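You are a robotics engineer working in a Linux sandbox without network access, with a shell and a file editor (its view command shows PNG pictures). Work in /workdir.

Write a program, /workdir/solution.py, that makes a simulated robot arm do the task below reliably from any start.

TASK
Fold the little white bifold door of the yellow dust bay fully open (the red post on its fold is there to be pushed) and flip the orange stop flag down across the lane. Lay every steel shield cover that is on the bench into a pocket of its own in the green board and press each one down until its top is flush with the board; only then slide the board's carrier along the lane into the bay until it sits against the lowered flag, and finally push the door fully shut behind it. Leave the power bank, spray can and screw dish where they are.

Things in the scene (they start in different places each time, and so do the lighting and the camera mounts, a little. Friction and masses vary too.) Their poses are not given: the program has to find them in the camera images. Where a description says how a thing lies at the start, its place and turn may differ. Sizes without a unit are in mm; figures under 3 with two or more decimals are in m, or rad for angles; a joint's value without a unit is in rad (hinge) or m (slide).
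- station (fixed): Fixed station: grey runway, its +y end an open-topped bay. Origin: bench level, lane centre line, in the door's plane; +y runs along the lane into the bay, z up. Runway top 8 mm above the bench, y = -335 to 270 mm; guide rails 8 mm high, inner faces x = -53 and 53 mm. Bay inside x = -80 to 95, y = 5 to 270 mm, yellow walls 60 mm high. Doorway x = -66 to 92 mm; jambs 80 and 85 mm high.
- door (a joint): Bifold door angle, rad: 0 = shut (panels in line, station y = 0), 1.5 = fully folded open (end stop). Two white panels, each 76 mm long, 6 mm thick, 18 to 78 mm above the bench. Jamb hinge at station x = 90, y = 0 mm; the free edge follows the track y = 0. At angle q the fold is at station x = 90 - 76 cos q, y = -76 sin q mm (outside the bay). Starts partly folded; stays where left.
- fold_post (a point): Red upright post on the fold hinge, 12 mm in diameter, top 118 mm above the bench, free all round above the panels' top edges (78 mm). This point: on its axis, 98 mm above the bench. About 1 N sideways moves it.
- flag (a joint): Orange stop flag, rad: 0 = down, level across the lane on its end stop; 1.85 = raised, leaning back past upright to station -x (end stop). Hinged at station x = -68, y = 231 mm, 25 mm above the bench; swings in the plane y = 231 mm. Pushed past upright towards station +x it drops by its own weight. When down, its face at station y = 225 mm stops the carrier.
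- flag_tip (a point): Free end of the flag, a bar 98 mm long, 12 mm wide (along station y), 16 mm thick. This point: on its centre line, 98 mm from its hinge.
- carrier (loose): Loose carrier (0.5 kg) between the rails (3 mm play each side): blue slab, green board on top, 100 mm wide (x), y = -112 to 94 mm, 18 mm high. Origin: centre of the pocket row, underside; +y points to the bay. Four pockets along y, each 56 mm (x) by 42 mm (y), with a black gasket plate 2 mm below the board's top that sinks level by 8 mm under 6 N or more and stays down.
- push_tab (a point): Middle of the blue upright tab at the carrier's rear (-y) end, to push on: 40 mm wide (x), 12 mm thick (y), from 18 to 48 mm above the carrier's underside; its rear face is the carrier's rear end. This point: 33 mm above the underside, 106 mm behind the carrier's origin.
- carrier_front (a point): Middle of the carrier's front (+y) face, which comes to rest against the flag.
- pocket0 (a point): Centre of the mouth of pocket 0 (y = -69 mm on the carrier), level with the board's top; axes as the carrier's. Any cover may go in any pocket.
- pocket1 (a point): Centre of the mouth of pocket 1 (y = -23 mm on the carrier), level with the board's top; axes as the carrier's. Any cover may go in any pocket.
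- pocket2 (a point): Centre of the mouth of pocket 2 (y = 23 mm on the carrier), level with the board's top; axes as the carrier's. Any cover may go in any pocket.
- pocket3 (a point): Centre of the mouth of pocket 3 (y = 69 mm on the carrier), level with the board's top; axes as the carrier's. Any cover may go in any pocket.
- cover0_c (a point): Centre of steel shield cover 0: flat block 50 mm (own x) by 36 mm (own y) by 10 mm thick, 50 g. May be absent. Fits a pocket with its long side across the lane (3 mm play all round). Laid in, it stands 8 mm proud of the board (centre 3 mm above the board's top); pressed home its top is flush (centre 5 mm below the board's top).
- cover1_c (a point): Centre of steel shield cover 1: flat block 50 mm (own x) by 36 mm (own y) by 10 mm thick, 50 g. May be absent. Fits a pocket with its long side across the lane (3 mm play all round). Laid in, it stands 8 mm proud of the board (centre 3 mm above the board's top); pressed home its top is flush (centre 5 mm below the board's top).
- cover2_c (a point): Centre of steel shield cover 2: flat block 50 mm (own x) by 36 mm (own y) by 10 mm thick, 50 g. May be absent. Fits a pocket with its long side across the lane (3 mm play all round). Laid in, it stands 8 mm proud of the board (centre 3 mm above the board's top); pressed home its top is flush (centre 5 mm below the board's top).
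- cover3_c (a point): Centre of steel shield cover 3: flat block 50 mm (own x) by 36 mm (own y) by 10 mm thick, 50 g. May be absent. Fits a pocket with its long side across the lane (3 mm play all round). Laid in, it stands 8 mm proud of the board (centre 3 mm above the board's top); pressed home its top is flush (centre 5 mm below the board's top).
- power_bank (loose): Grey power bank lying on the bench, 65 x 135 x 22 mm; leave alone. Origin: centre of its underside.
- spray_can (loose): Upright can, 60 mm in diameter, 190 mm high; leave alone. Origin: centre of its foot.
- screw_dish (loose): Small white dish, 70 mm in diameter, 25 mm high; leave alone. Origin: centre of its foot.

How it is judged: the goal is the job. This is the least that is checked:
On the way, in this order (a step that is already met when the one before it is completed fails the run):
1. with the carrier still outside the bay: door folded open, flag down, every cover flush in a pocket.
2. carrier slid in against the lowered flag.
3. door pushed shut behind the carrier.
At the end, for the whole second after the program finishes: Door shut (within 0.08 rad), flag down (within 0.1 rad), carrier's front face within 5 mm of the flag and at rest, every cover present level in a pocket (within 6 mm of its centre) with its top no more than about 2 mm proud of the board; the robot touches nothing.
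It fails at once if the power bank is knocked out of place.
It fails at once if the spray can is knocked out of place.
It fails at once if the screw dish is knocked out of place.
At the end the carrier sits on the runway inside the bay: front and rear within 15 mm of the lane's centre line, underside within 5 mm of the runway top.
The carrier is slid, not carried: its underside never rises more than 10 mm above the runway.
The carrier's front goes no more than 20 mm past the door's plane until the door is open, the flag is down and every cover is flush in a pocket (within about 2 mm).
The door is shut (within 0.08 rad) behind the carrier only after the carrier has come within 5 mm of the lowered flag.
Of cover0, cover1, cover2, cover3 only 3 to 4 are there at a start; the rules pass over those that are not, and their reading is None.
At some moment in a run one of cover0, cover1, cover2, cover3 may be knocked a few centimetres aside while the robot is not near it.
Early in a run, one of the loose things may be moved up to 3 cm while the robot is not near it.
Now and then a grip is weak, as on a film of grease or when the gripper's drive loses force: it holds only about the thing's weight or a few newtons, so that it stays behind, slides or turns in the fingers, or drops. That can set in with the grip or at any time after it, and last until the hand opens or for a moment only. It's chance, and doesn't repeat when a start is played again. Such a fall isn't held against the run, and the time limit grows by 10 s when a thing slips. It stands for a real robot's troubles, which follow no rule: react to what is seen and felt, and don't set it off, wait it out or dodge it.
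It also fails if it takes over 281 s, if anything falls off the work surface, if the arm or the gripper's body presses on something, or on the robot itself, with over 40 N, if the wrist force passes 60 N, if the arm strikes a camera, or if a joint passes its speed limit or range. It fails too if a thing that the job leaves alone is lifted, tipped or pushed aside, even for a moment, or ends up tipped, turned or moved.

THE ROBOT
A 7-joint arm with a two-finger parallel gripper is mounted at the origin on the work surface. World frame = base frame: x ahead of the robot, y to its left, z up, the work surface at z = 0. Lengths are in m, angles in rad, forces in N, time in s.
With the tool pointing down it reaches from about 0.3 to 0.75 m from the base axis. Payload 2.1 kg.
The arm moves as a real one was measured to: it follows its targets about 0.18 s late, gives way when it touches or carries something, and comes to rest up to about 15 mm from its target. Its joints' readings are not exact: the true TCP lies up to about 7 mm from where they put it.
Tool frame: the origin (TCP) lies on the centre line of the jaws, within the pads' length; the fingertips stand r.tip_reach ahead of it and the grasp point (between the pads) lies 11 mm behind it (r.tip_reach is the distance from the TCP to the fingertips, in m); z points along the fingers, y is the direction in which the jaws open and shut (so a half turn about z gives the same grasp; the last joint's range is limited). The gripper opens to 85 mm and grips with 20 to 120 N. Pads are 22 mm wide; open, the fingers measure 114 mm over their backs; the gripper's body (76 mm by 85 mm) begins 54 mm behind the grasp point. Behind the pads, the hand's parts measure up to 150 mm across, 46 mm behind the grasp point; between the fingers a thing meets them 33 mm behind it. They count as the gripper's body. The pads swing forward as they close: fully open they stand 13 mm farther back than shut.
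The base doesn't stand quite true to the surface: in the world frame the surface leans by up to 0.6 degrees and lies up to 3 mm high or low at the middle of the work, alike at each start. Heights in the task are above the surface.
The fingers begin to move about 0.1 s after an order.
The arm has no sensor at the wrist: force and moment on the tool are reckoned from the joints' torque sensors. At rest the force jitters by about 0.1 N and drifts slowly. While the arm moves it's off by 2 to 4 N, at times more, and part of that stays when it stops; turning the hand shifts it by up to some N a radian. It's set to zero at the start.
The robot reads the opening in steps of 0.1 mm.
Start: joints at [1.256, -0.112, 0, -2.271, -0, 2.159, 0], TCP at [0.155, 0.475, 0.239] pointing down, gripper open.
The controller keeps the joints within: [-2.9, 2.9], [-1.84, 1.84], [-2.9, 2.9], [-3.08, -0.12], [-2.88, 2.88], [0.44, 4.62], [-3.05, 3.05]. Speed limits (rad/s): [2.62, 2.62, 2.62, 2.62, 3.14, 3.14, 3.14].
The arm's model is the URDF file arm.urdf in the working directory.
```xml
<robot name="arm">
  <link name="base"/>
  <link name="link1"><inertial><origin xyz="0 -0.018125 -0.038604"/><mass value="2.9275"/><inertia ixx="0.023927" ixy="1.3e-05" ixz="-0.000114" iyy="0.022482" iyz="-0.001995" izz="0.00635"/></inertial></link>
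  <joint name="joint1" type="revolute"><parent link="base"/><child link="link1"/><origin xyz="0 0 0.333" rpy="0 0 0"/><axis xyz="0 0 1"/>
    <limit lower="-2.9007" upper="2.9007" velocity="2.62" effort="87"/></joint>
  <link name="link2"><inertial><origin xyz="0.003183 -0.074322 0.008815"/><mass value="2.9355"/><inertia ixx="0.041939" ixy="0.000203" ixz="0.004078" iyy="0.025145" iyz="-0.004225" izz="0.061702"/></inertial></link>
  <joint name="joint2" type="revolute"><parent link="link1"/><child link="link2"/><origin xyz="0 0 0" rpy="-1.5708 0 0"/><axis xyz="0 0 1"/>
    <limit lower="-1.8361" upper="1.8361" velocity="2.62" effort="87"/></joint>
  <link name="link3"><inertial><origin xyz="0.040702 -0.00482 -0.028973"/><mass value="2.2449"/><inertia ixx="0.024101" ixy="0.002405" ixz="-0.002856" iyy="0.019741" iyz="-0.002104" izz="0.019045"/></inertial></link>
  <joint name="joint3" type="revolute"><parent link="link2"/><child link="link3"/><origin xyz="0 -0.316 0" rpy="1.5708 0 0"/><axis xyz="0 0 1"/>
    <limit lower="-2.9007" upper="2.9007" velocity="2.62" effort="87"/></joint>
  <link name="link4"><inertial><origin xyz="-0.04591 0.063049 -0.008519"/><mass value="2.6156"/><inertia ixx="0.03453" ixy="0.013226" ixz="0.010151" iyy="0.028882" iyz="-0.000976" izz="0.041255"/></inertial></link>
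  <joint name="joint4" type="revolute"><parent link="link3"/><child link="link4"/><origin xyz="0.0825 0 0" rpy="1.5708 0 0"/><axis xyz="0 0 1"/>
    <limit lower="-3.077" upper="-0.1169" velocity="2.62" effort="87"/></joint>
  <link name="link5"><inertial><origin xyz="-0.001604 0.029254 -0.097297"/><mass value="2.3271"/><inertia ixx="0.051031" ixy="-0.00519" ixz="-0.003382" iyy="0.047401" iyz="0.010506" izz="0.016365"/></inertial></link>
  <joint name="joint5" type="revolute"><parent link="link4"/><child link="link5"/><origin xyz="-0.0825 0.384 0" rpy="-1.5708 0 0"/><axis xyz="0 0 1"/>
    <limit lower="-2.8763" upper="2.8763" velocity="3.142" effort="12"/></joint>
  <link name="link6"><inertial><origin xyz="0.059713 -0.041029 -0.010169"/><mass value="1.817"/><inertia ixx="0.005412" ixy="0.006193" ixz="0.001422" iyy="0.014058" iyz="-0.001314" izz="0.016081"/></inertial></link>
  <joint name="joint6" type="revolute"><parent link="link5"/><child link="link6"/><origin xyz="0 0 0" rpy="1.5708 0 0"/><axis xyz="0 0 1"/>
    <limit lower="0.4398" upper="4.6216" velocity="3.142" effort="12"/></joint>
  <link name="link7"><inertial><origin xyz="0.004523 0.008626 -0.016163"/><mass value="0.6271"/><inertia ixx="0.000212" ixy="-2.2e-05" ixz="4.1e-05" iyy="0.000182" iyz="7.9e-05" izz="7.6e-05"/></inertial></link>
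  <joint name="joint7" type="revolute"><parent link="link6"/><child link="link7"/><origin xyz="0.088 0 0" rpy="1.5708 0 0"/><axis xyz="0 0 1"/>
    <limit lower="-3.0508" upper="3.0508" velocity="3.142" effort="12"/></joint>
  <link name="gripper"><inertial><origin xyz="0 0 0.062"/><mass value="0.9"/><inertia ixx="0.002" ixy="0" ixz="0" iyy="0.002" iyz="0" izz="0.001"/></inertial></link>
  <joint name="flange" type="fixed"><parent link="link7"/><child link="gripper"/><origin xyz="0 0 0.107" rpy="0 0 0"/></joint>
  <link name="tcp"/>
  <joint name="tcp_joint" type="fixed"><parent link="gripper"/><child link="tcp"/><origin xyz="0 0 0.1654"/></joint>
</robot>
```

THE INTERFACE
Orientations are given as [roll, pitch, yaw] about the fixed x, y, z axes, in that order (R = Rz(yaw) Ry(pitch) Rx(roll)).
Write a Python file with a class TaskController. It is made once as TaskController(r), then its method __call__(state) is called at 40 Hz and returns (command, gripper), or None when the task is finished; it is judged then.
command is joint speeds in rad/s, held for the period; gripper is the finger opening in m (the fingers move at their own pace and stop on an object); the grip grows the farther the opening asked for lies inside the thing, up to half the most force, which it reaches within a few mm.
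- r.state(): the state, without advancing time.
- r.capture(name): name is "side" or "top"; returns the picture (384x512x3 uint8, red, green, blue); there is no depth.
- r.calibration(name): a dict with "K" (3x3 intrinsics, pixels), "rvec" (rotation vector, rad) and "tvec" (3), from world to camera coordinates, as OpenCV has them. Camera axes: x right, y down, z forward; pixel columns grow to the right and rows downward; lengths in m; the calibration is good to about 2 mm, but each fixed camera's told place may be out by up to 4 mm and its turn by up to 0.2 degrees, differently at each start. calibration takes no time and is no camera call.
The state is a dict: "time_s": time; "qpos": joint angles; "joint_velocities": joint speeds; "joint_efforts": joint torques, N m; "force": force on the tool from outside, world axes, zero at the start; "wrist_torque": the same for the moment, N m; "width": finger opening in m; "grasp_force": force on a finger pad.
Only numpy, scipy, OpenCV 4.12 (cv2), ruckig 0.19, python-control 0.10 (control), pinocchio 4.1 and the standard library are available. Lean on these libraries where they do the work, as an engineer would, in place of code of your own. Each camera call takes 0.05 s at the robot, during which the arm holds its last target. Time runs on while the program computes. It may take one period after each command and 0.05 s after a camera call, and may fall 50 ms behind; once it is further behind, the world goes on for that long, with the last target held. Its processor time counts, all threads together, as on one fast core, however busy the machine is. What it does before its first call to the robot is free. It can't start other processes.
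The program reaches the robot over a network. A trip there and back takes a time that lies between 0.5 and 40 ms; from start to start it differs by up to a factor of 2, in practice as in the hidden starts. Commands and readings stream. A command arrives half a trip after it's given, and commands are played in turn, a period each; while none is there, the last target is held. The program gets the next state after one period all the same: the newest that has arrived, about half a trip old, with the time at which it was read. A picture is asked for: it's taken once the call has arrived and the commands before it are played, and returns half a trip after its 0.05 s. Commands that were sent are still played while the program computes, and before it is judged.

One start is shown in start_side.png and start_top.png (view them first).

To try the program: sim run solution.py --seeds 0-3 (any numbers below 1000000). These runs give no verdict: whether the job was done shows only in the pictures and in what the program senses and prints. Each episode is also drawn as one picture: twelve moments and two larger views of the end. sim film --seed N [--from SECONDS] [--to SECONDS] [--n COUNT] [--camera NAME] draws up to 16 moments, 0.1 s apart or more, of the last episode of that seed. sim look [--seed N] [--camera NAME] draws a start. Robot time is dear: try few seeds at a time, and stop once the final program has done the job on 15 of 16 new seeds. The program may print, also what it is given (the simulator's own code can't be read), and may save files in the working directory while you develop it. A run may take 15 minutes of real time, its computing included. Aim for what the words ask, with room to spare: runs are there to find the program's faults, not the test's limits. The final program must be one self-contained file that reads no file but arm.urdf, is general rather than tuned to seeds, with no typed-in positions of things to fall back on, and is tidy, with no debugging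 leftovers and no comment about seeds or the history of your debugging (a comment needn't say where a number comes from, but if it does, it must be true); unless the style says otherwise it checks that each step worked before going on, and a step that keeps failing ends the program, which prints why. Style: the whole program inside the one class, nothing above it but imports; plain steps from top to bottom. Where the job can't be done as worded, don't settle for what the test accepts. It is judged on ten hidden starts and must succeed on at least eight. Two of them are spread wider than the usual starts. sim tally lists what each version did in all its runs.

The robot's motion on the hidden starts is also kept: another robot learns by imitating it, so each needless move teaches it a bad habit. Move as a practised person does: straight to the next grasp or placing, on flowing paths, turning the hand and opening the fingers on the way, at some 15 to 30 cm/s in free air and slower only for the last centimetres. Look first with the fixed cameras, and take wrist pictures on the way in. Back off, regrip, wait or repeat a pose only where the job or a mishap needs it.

View /workdir/start_side.png

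View /workdir/start_top.png

```bash
cd /workdir; ls -la; sim --help; sim run --help; sim look --help; sim film --help; nproc; python -V; python -c "import matplotlib"
```

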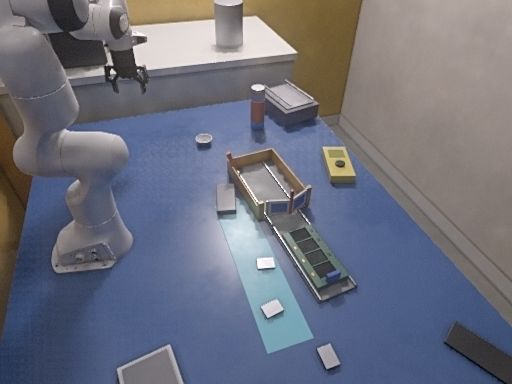

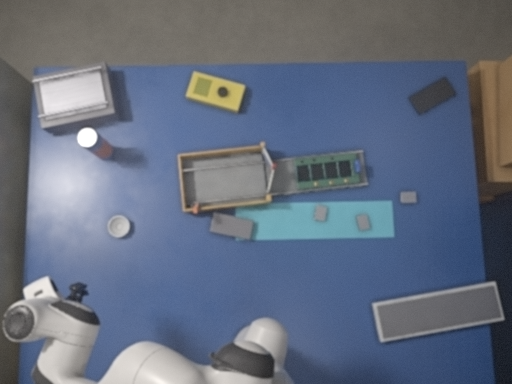

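```text
total 508
drwxr-xr-x  3 agent agent   4096 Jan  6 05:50 .
drwxr-xr-x 23 root  root    4096 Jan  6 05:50 ..
-rw-r--r--  1 agent agent   3548 Jan  1  1970 arm.urdf
drwxr-xr-x  2 agent agent   4096 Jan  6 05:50 pics
-rw-r--r--  1 agent agent 260659 Jan  1  1970 start_side.png
-rw-r--r--  1 agent agent 238147 Jan  1  1970 start_top.png
usage: sim [-h] {run,look,film,tally} ...

positional arguments:
  {run,look,film,tally}

options:
  -h, --help            show this help message and exit
usage: sim run [-h] [--seeds SEEDS] [--film] program

positional arguments:
  program

options:
  -h, --help     show this help message and exit
  --seeds SEEDS
  --film
usage: sim look [-h] [--seed SEED] [--camera CAMERA]

options:
  -h, --help       show this help message and exit
  --seed SEED
  --camera CAMERA
usage: sim film [-h] [--seed SEED] [--from START] [--to STOP] [--n N]
                [--camera CAMERA]

options:
  -h, --help       show this help message and exit
  --seed SEED
  --from START
  --to STOP
  --n N
  --camera CAMERA
4
Python 3.13.15
```

```bash
cd /workdir; for s in 0 1 2; do sim look --seed $s; done; ls pics; sim tally; pip list 2>/dev/null
```

```text
picture: /workdir/pics/look_1.png
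picture: /workdir/pics/look_2.png
picture: /workdir/pics/look_3.png
look_1.png
look_2.png
look_3.png
no runs yet
```

View /workdir/pics/look_1.png

View /workdir/pics/look_2.png

View /workdir/pics/look_3.png

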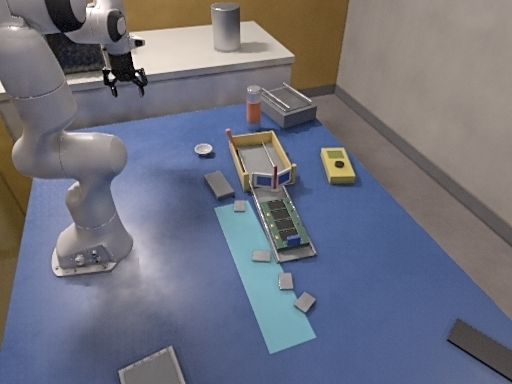

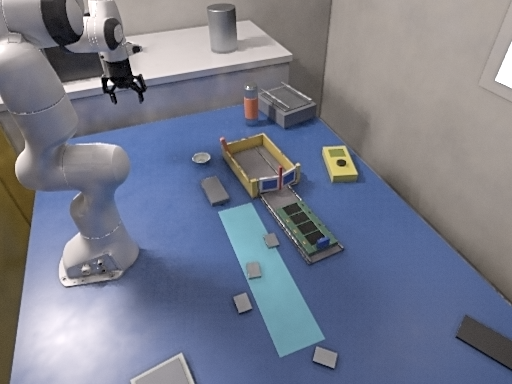

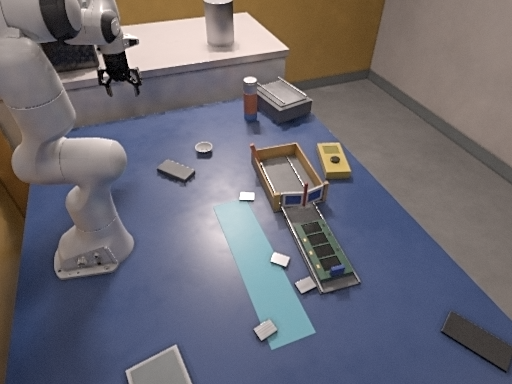

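```bash
cd /workdir; mkdir -p data; cat > probe.py <<'E'
import numpy as np, pickle, glob, time
class TaskController:
    def __init__(s,r):
        s.r=r
    def __call__(s,st):
        r=s.r
        d={'st':st,'tip':r.tip_reach}
        for c in('side','top'):
            d[c]=[r.capture(c) for _ in range(3)]; d[c+'_cal']=r.calibration(c)
        n=len(glob.glob('data/s*.pkl'))
        name='data/s%d.pkl'%time.time_ns()
        pickle.dump(d,open(name,'wb'))
        print(name,r.tip_reach,[a for a in dir(r) if a[0]!='_'],st,d['top_cal'],d['side_cal'],r.state()['time_s'])
        return None
E
time sim run probe.py --seeds 0-1; ls data pics
```

```text
seed 0: ran (1.77 s)
  peaks (forces smoothed over 0.04 s; joint_speed as a share of its limit): {'wrist_N': 0.05, 'joint_speed': 0.0}
  printed:
    data/s1799214690933541897.pkl 0.008 ['IKError', 'calibration', 'capture', 'state', 'tip_reach'] {'time_s': 0.0, 'qpos': array([ 1.25599545e+00, -1.12462445e-01,  7.70217004e-06, -2.26991847e+00,
            3.19890008e-08,  2.15894110e+00,  8.85693021e-06]), 'joint_velocities': array([-0.00312273, -0.00149541, -0.00275742, -0.00040327,  0.00132071,
            0.00475103,  0.00051189]), 'joint_efforts': array([ -0.20437953, -26.65570521,  -0.28753676,  22.67991895,
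             0.66213578,   2.35805539,   0.18340778]), 'force': array([0., 0., 0.]), 'wrist_torque': array([-0.00183341, -0.00118592, -0.00275774]), 'grasp_force': 0.0, 'width': 0.0854} {'K': array([[467.39692785,   0.        , 252.31332938],
           [  0.        , 467.39692785, 197.25099408],
           [  0.        ,   0.        ,   1.        ]]), 'rvec': array([ 2.12843799, -2.14187527,  0.16816938]), 'tvec': array([0.01022269, 0.48664778, 1.457459  ])} {'K': array([[356.5052092 ,   0.        , 258.71024324],
           [  0.        , 356.5052092 , 186.24045524],
           [  0.        ,   0.        ,   1.        ]]), 'rvec': array([ 2.23997662, -0.39277748,  0.18505734]), 'tvec': array([-0.44969327,  0.18214689,  1.06867069])} 0.4583
seed 1: ran (1.77 s)
  peaks (forces smoothed over 0.04 s; joint_speed as a share of its limit): {'wrist_N': 0.05, 'joint_speed': 0.0}
  printed:
    data/s1799214690784807633.pkl 0.008 ['IKError', 'calibration', 'capture', 'state', 'tip_reach'] {'time_s': 0.0, 'qpos': array([ 1.25600101e+00, -1.12457350e-01, -5.11184900e-08, -2.26992400e+00,
            1.60249397e-06,  2.15895580e+00, -2.13192930e-06]), 'joint_velocities': array([-0.00267041, -0.00034668,  0.00314397,  0.00227263,  0.00170898,
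            0.00240313,  0.00139807]), 'joint_efforts': array([ -0.19984057, -26.62193106,  -0.27130028,  22.72012332,
             0.69222137,   2.37102704,   0.18287897]), 'force': array([0., 0., 0.]), 'wrist_torque': array([ 0.00272136, -0.00622635,  0.00184213]), 'grasp_force': 0.0, 'width': 0.0854} {'K': array([[467.39692785,   0.        , 252.31332938],
           [  0.        , 467.39692785, 197.25099408],
           [  0.        ,   0.        ,   1.        ]]), 'rvec': array([ 2.1077268 , -2.15208995,  0.17068577]), 'tvec': array([0.03072582, 0.48466022, 1.47915788])} {'K': array([[356.5052092 ,   0.        , 258.71024324],
           [  0.        , 356.5052092 , 186.24045524],
           [  0.        ,   0.        ,   1.        ]]), 'rvec': array([ 2.24273811, -0.43384017,  0.16236984]), 'tvec': array([-0.43529582,  0.20502674,  1.07063175])} 0.4583
2 run
data:
s1799214690784807633.pkl
s1799214690933541897.pkl

pics:
look_1.png
look_2.png
look_3.png

real	0m4.082s
user	0m0.025s
sys	0m0.025s
```

```bash
cd /workdir; rm data/*; sed -i 's/print(name,.*/print(name)/' probe.py; sim run probe.py --seeds 0-19 > probe.log; python - <<'E'
import re,os
t=open('probe.log').read()
for s,n in re.findall(r'seed (\d+):.*?(data/s\d+.pkl)',t,re.S): os.rename(n,'data/d%s.pkl'%s)
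import pickle,cv2,numpy as np
ims=[pickle.load(open(f'data/d{i}.pkl','rb'))['top'][0][60:320,60:490] for i in range(20)]
cv2.imwrite('pics/m.png',np.vstack([np.hstack(ims[i*4:i*4+4]) for i in range(5)])[...,::-1])
d=pickle.load(open('data/d0.pkl','rb'))
a=cv2.resize(d['top'][0][120:260,150:420],None,fx=6,fy=6,interpolation=cv2.INTER_CUBIC)
cv2.imwrite('pics/a.png',a[...,::-1])
a=cv2.resize(d['side'][0][115:325,190:350],None,fx=6,fy=6,interpolation=cv2.INTER_CUBIC)
cv2.imwrite('pics/b.png',a[...,::-1])
print(np.std(d['top'][0].astype(float)-d['top'][1]),np.std(d['side'][0].astype(float)-d['side'][1]))
E
```

View /workdir/pics/m.png

View /workdir/pics/a.png

View /workdir/pics/b.png

```text
2.29639884874689 2.206535326833759
```

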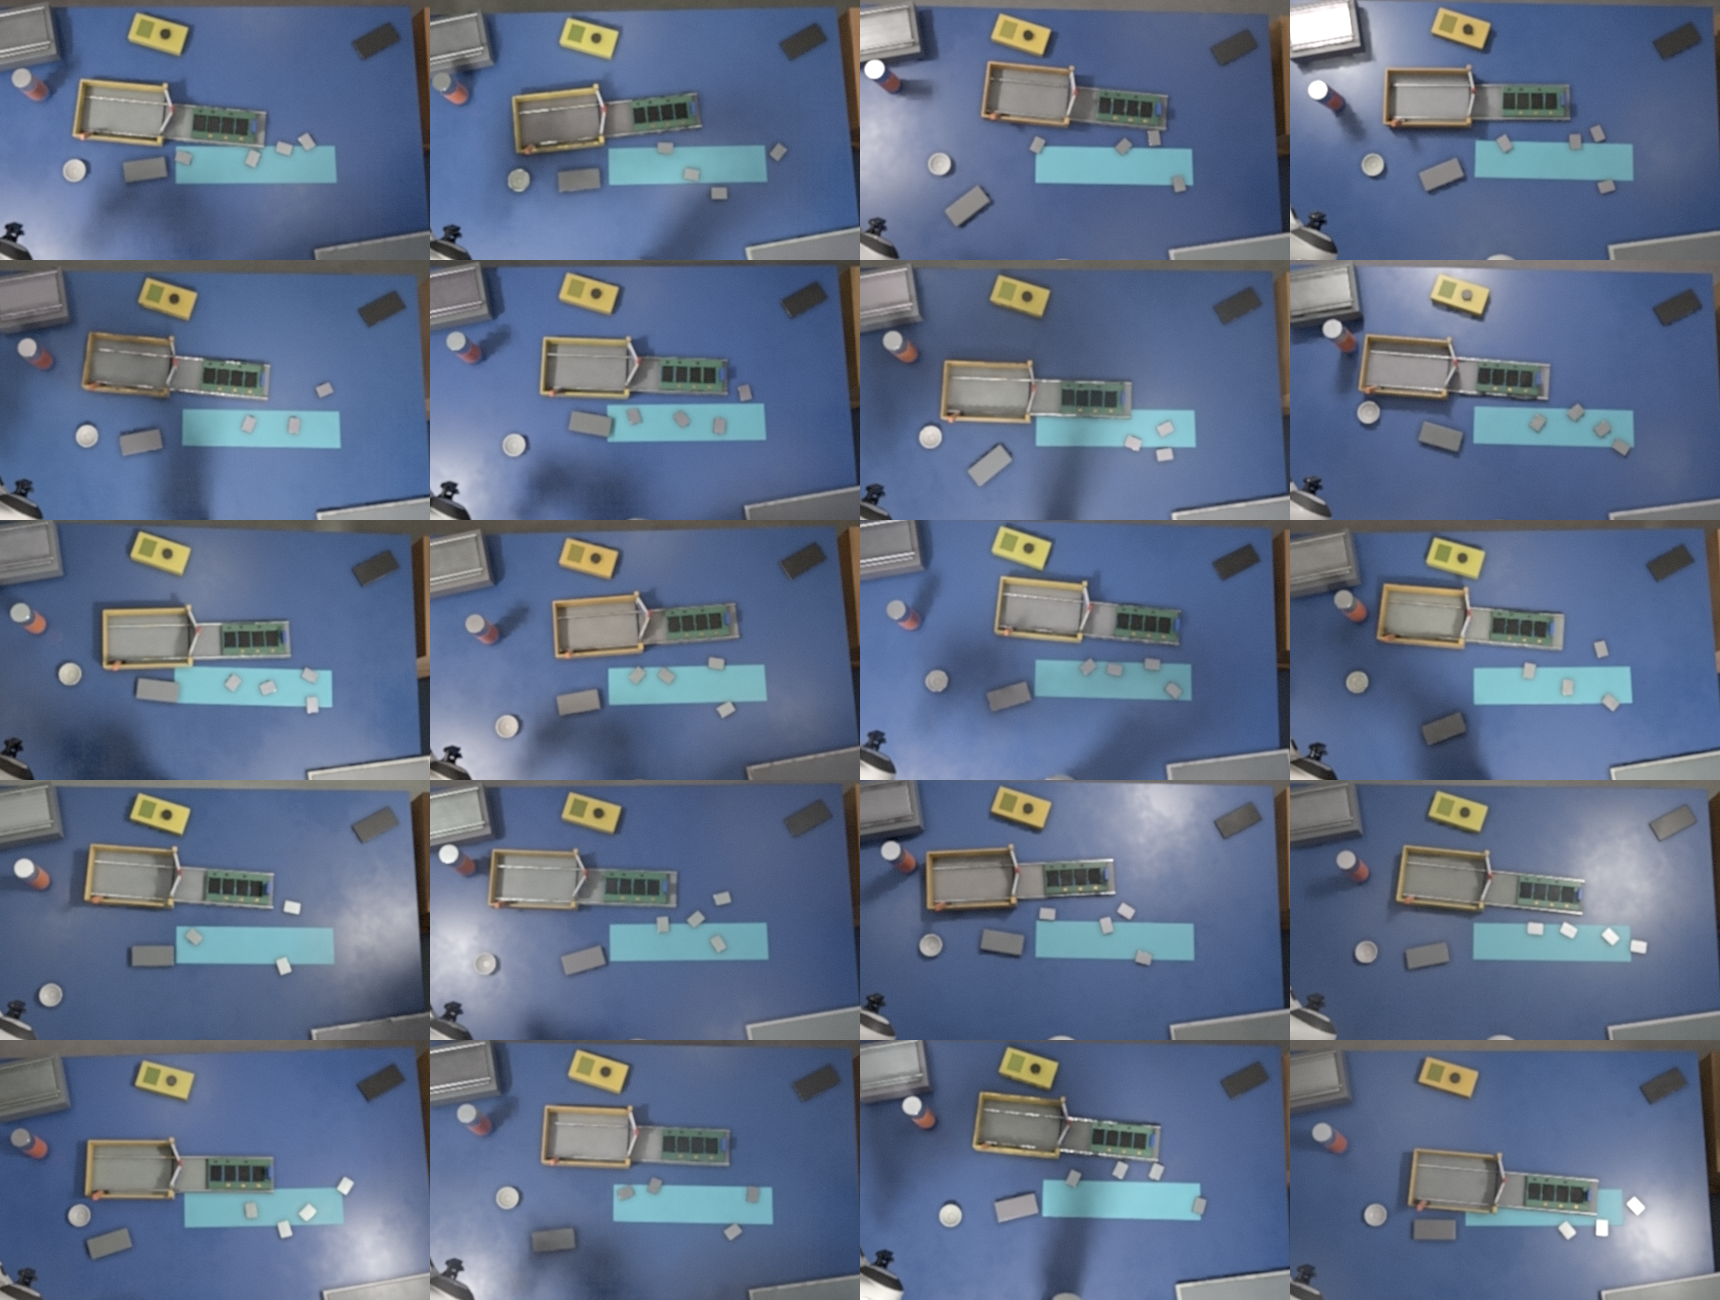

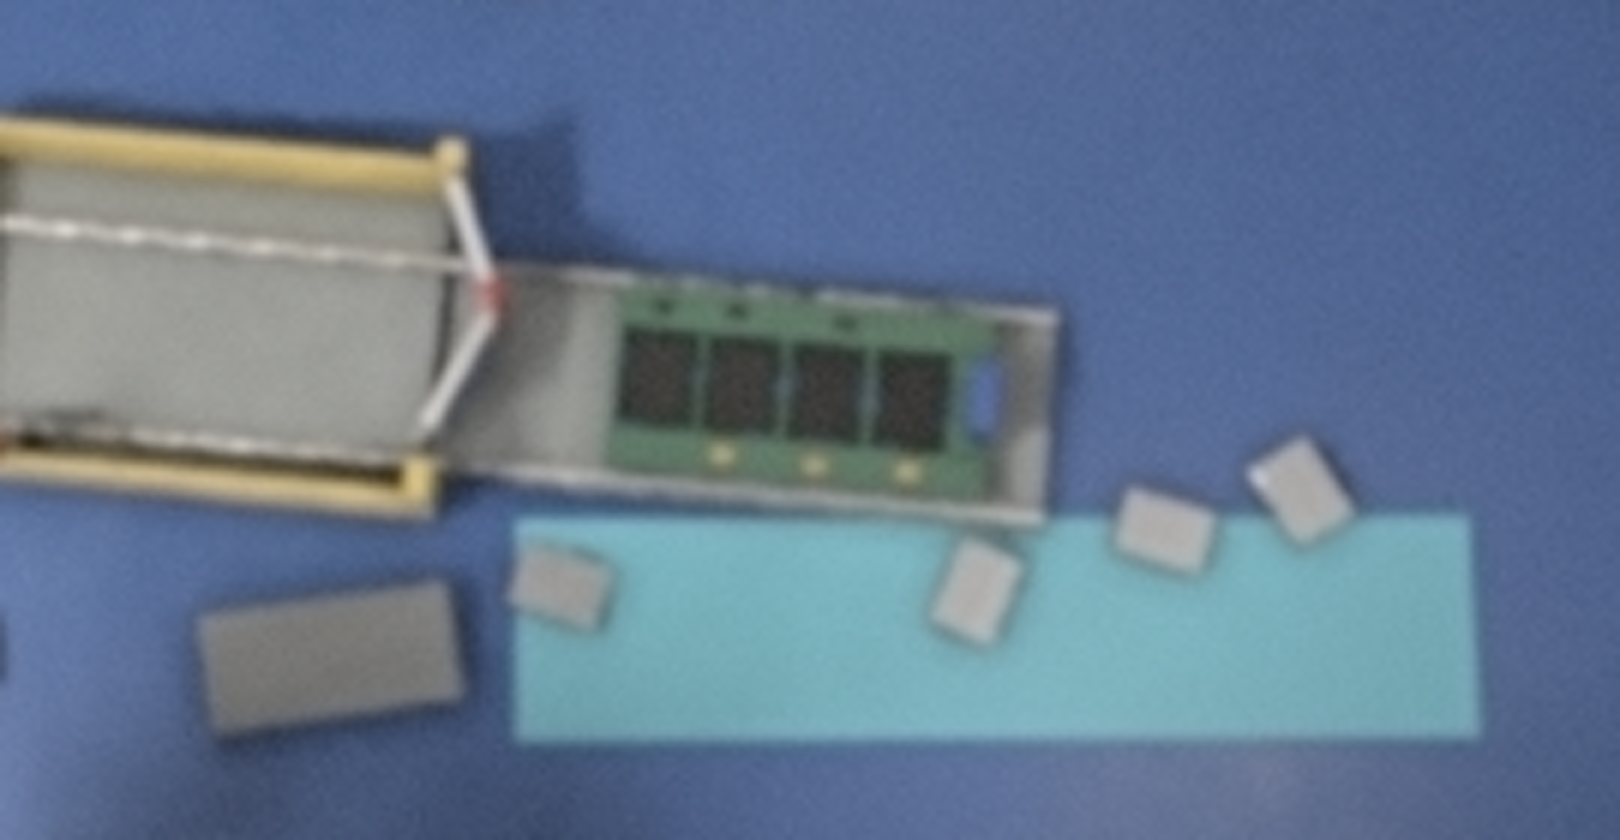

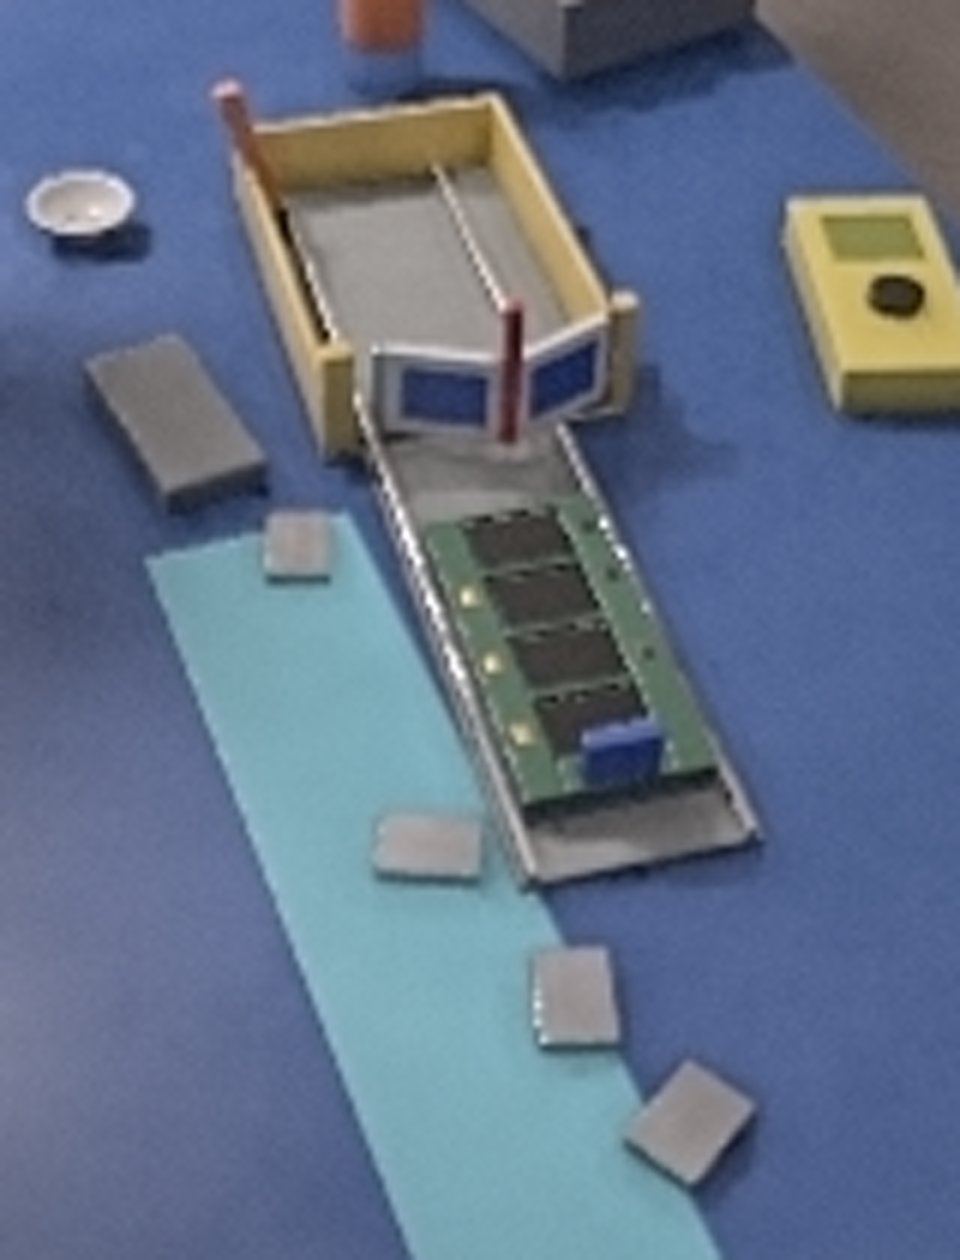

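```bash
cd /workdir; cat > util.py <<'E'
import pickle,cv2,numpy as np
def load(i): return pickle.load(open(f'data/d{i}.pkl','rb'))
def P(c): return c['K']@np.c_[cv2.Rodrigues(np.array(c['rvec']))[0],c['tvec']]
def cen(c): return -cv2.Rodrigues(np.array(c['rvec']))[0].T@c['tvec']
def rect(im,c,z,x0=.25,x1=.8,y0=-.6,y1=.4,s=.001):
    A=np.array([[0,-s,x1],[-s,0,y1],[0,0,z],[0,0,1]])
    return cv2.warpPerspective(im,P(c)@A,(int((y1-y0)/s),int((x1-x0)/s)),flags=cv2.INTER_CUBIC|cv2.WARP_INVERSE_MAP)
def save(n,im): cv2.imwrite('pics/'+n+'.png',np.ascontiguousarray(im[...,::-1]))
E
python - <<'E'
from util import *
for i in range(6):
    d=load(i);print(cen(d['top_cal']).round(3),cen(d['side_cal']).round(3))
save('a',np.vstack([np.hstack([rect(load(i)[c][0],load(i)[c+'_cal'],.026) for c in('top','side')]) for i in (7,18,19)]))
ims=[load(i)['side'][0][100:384,150:420] for i in range(20)]
save('m',np.vstack([np.hstack(ims[i*5:i*5+5]) for i in range(4)]))
E
```

View /workdir/pics/a.png

View /workdir/pics/m.png

```text
[2.460e-01 1.000e-03 1.517e+00] [ 0.182 -0.814  0.826]
[0.231 0.011 1.54 ] [ 0.182 -0.799  0.84 ]
[0.241 0.029 1.543] [ 0.178 -0.797  0.862]
[0.254 0.012 1.544] [ 0.162 -0.792  0.826]
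[ 0.232 -0.002  1.544] [ 0.198 -0.826  0.854]
[0.24  0.024 1.531] [ 0.166 -0.802  0.845]
```

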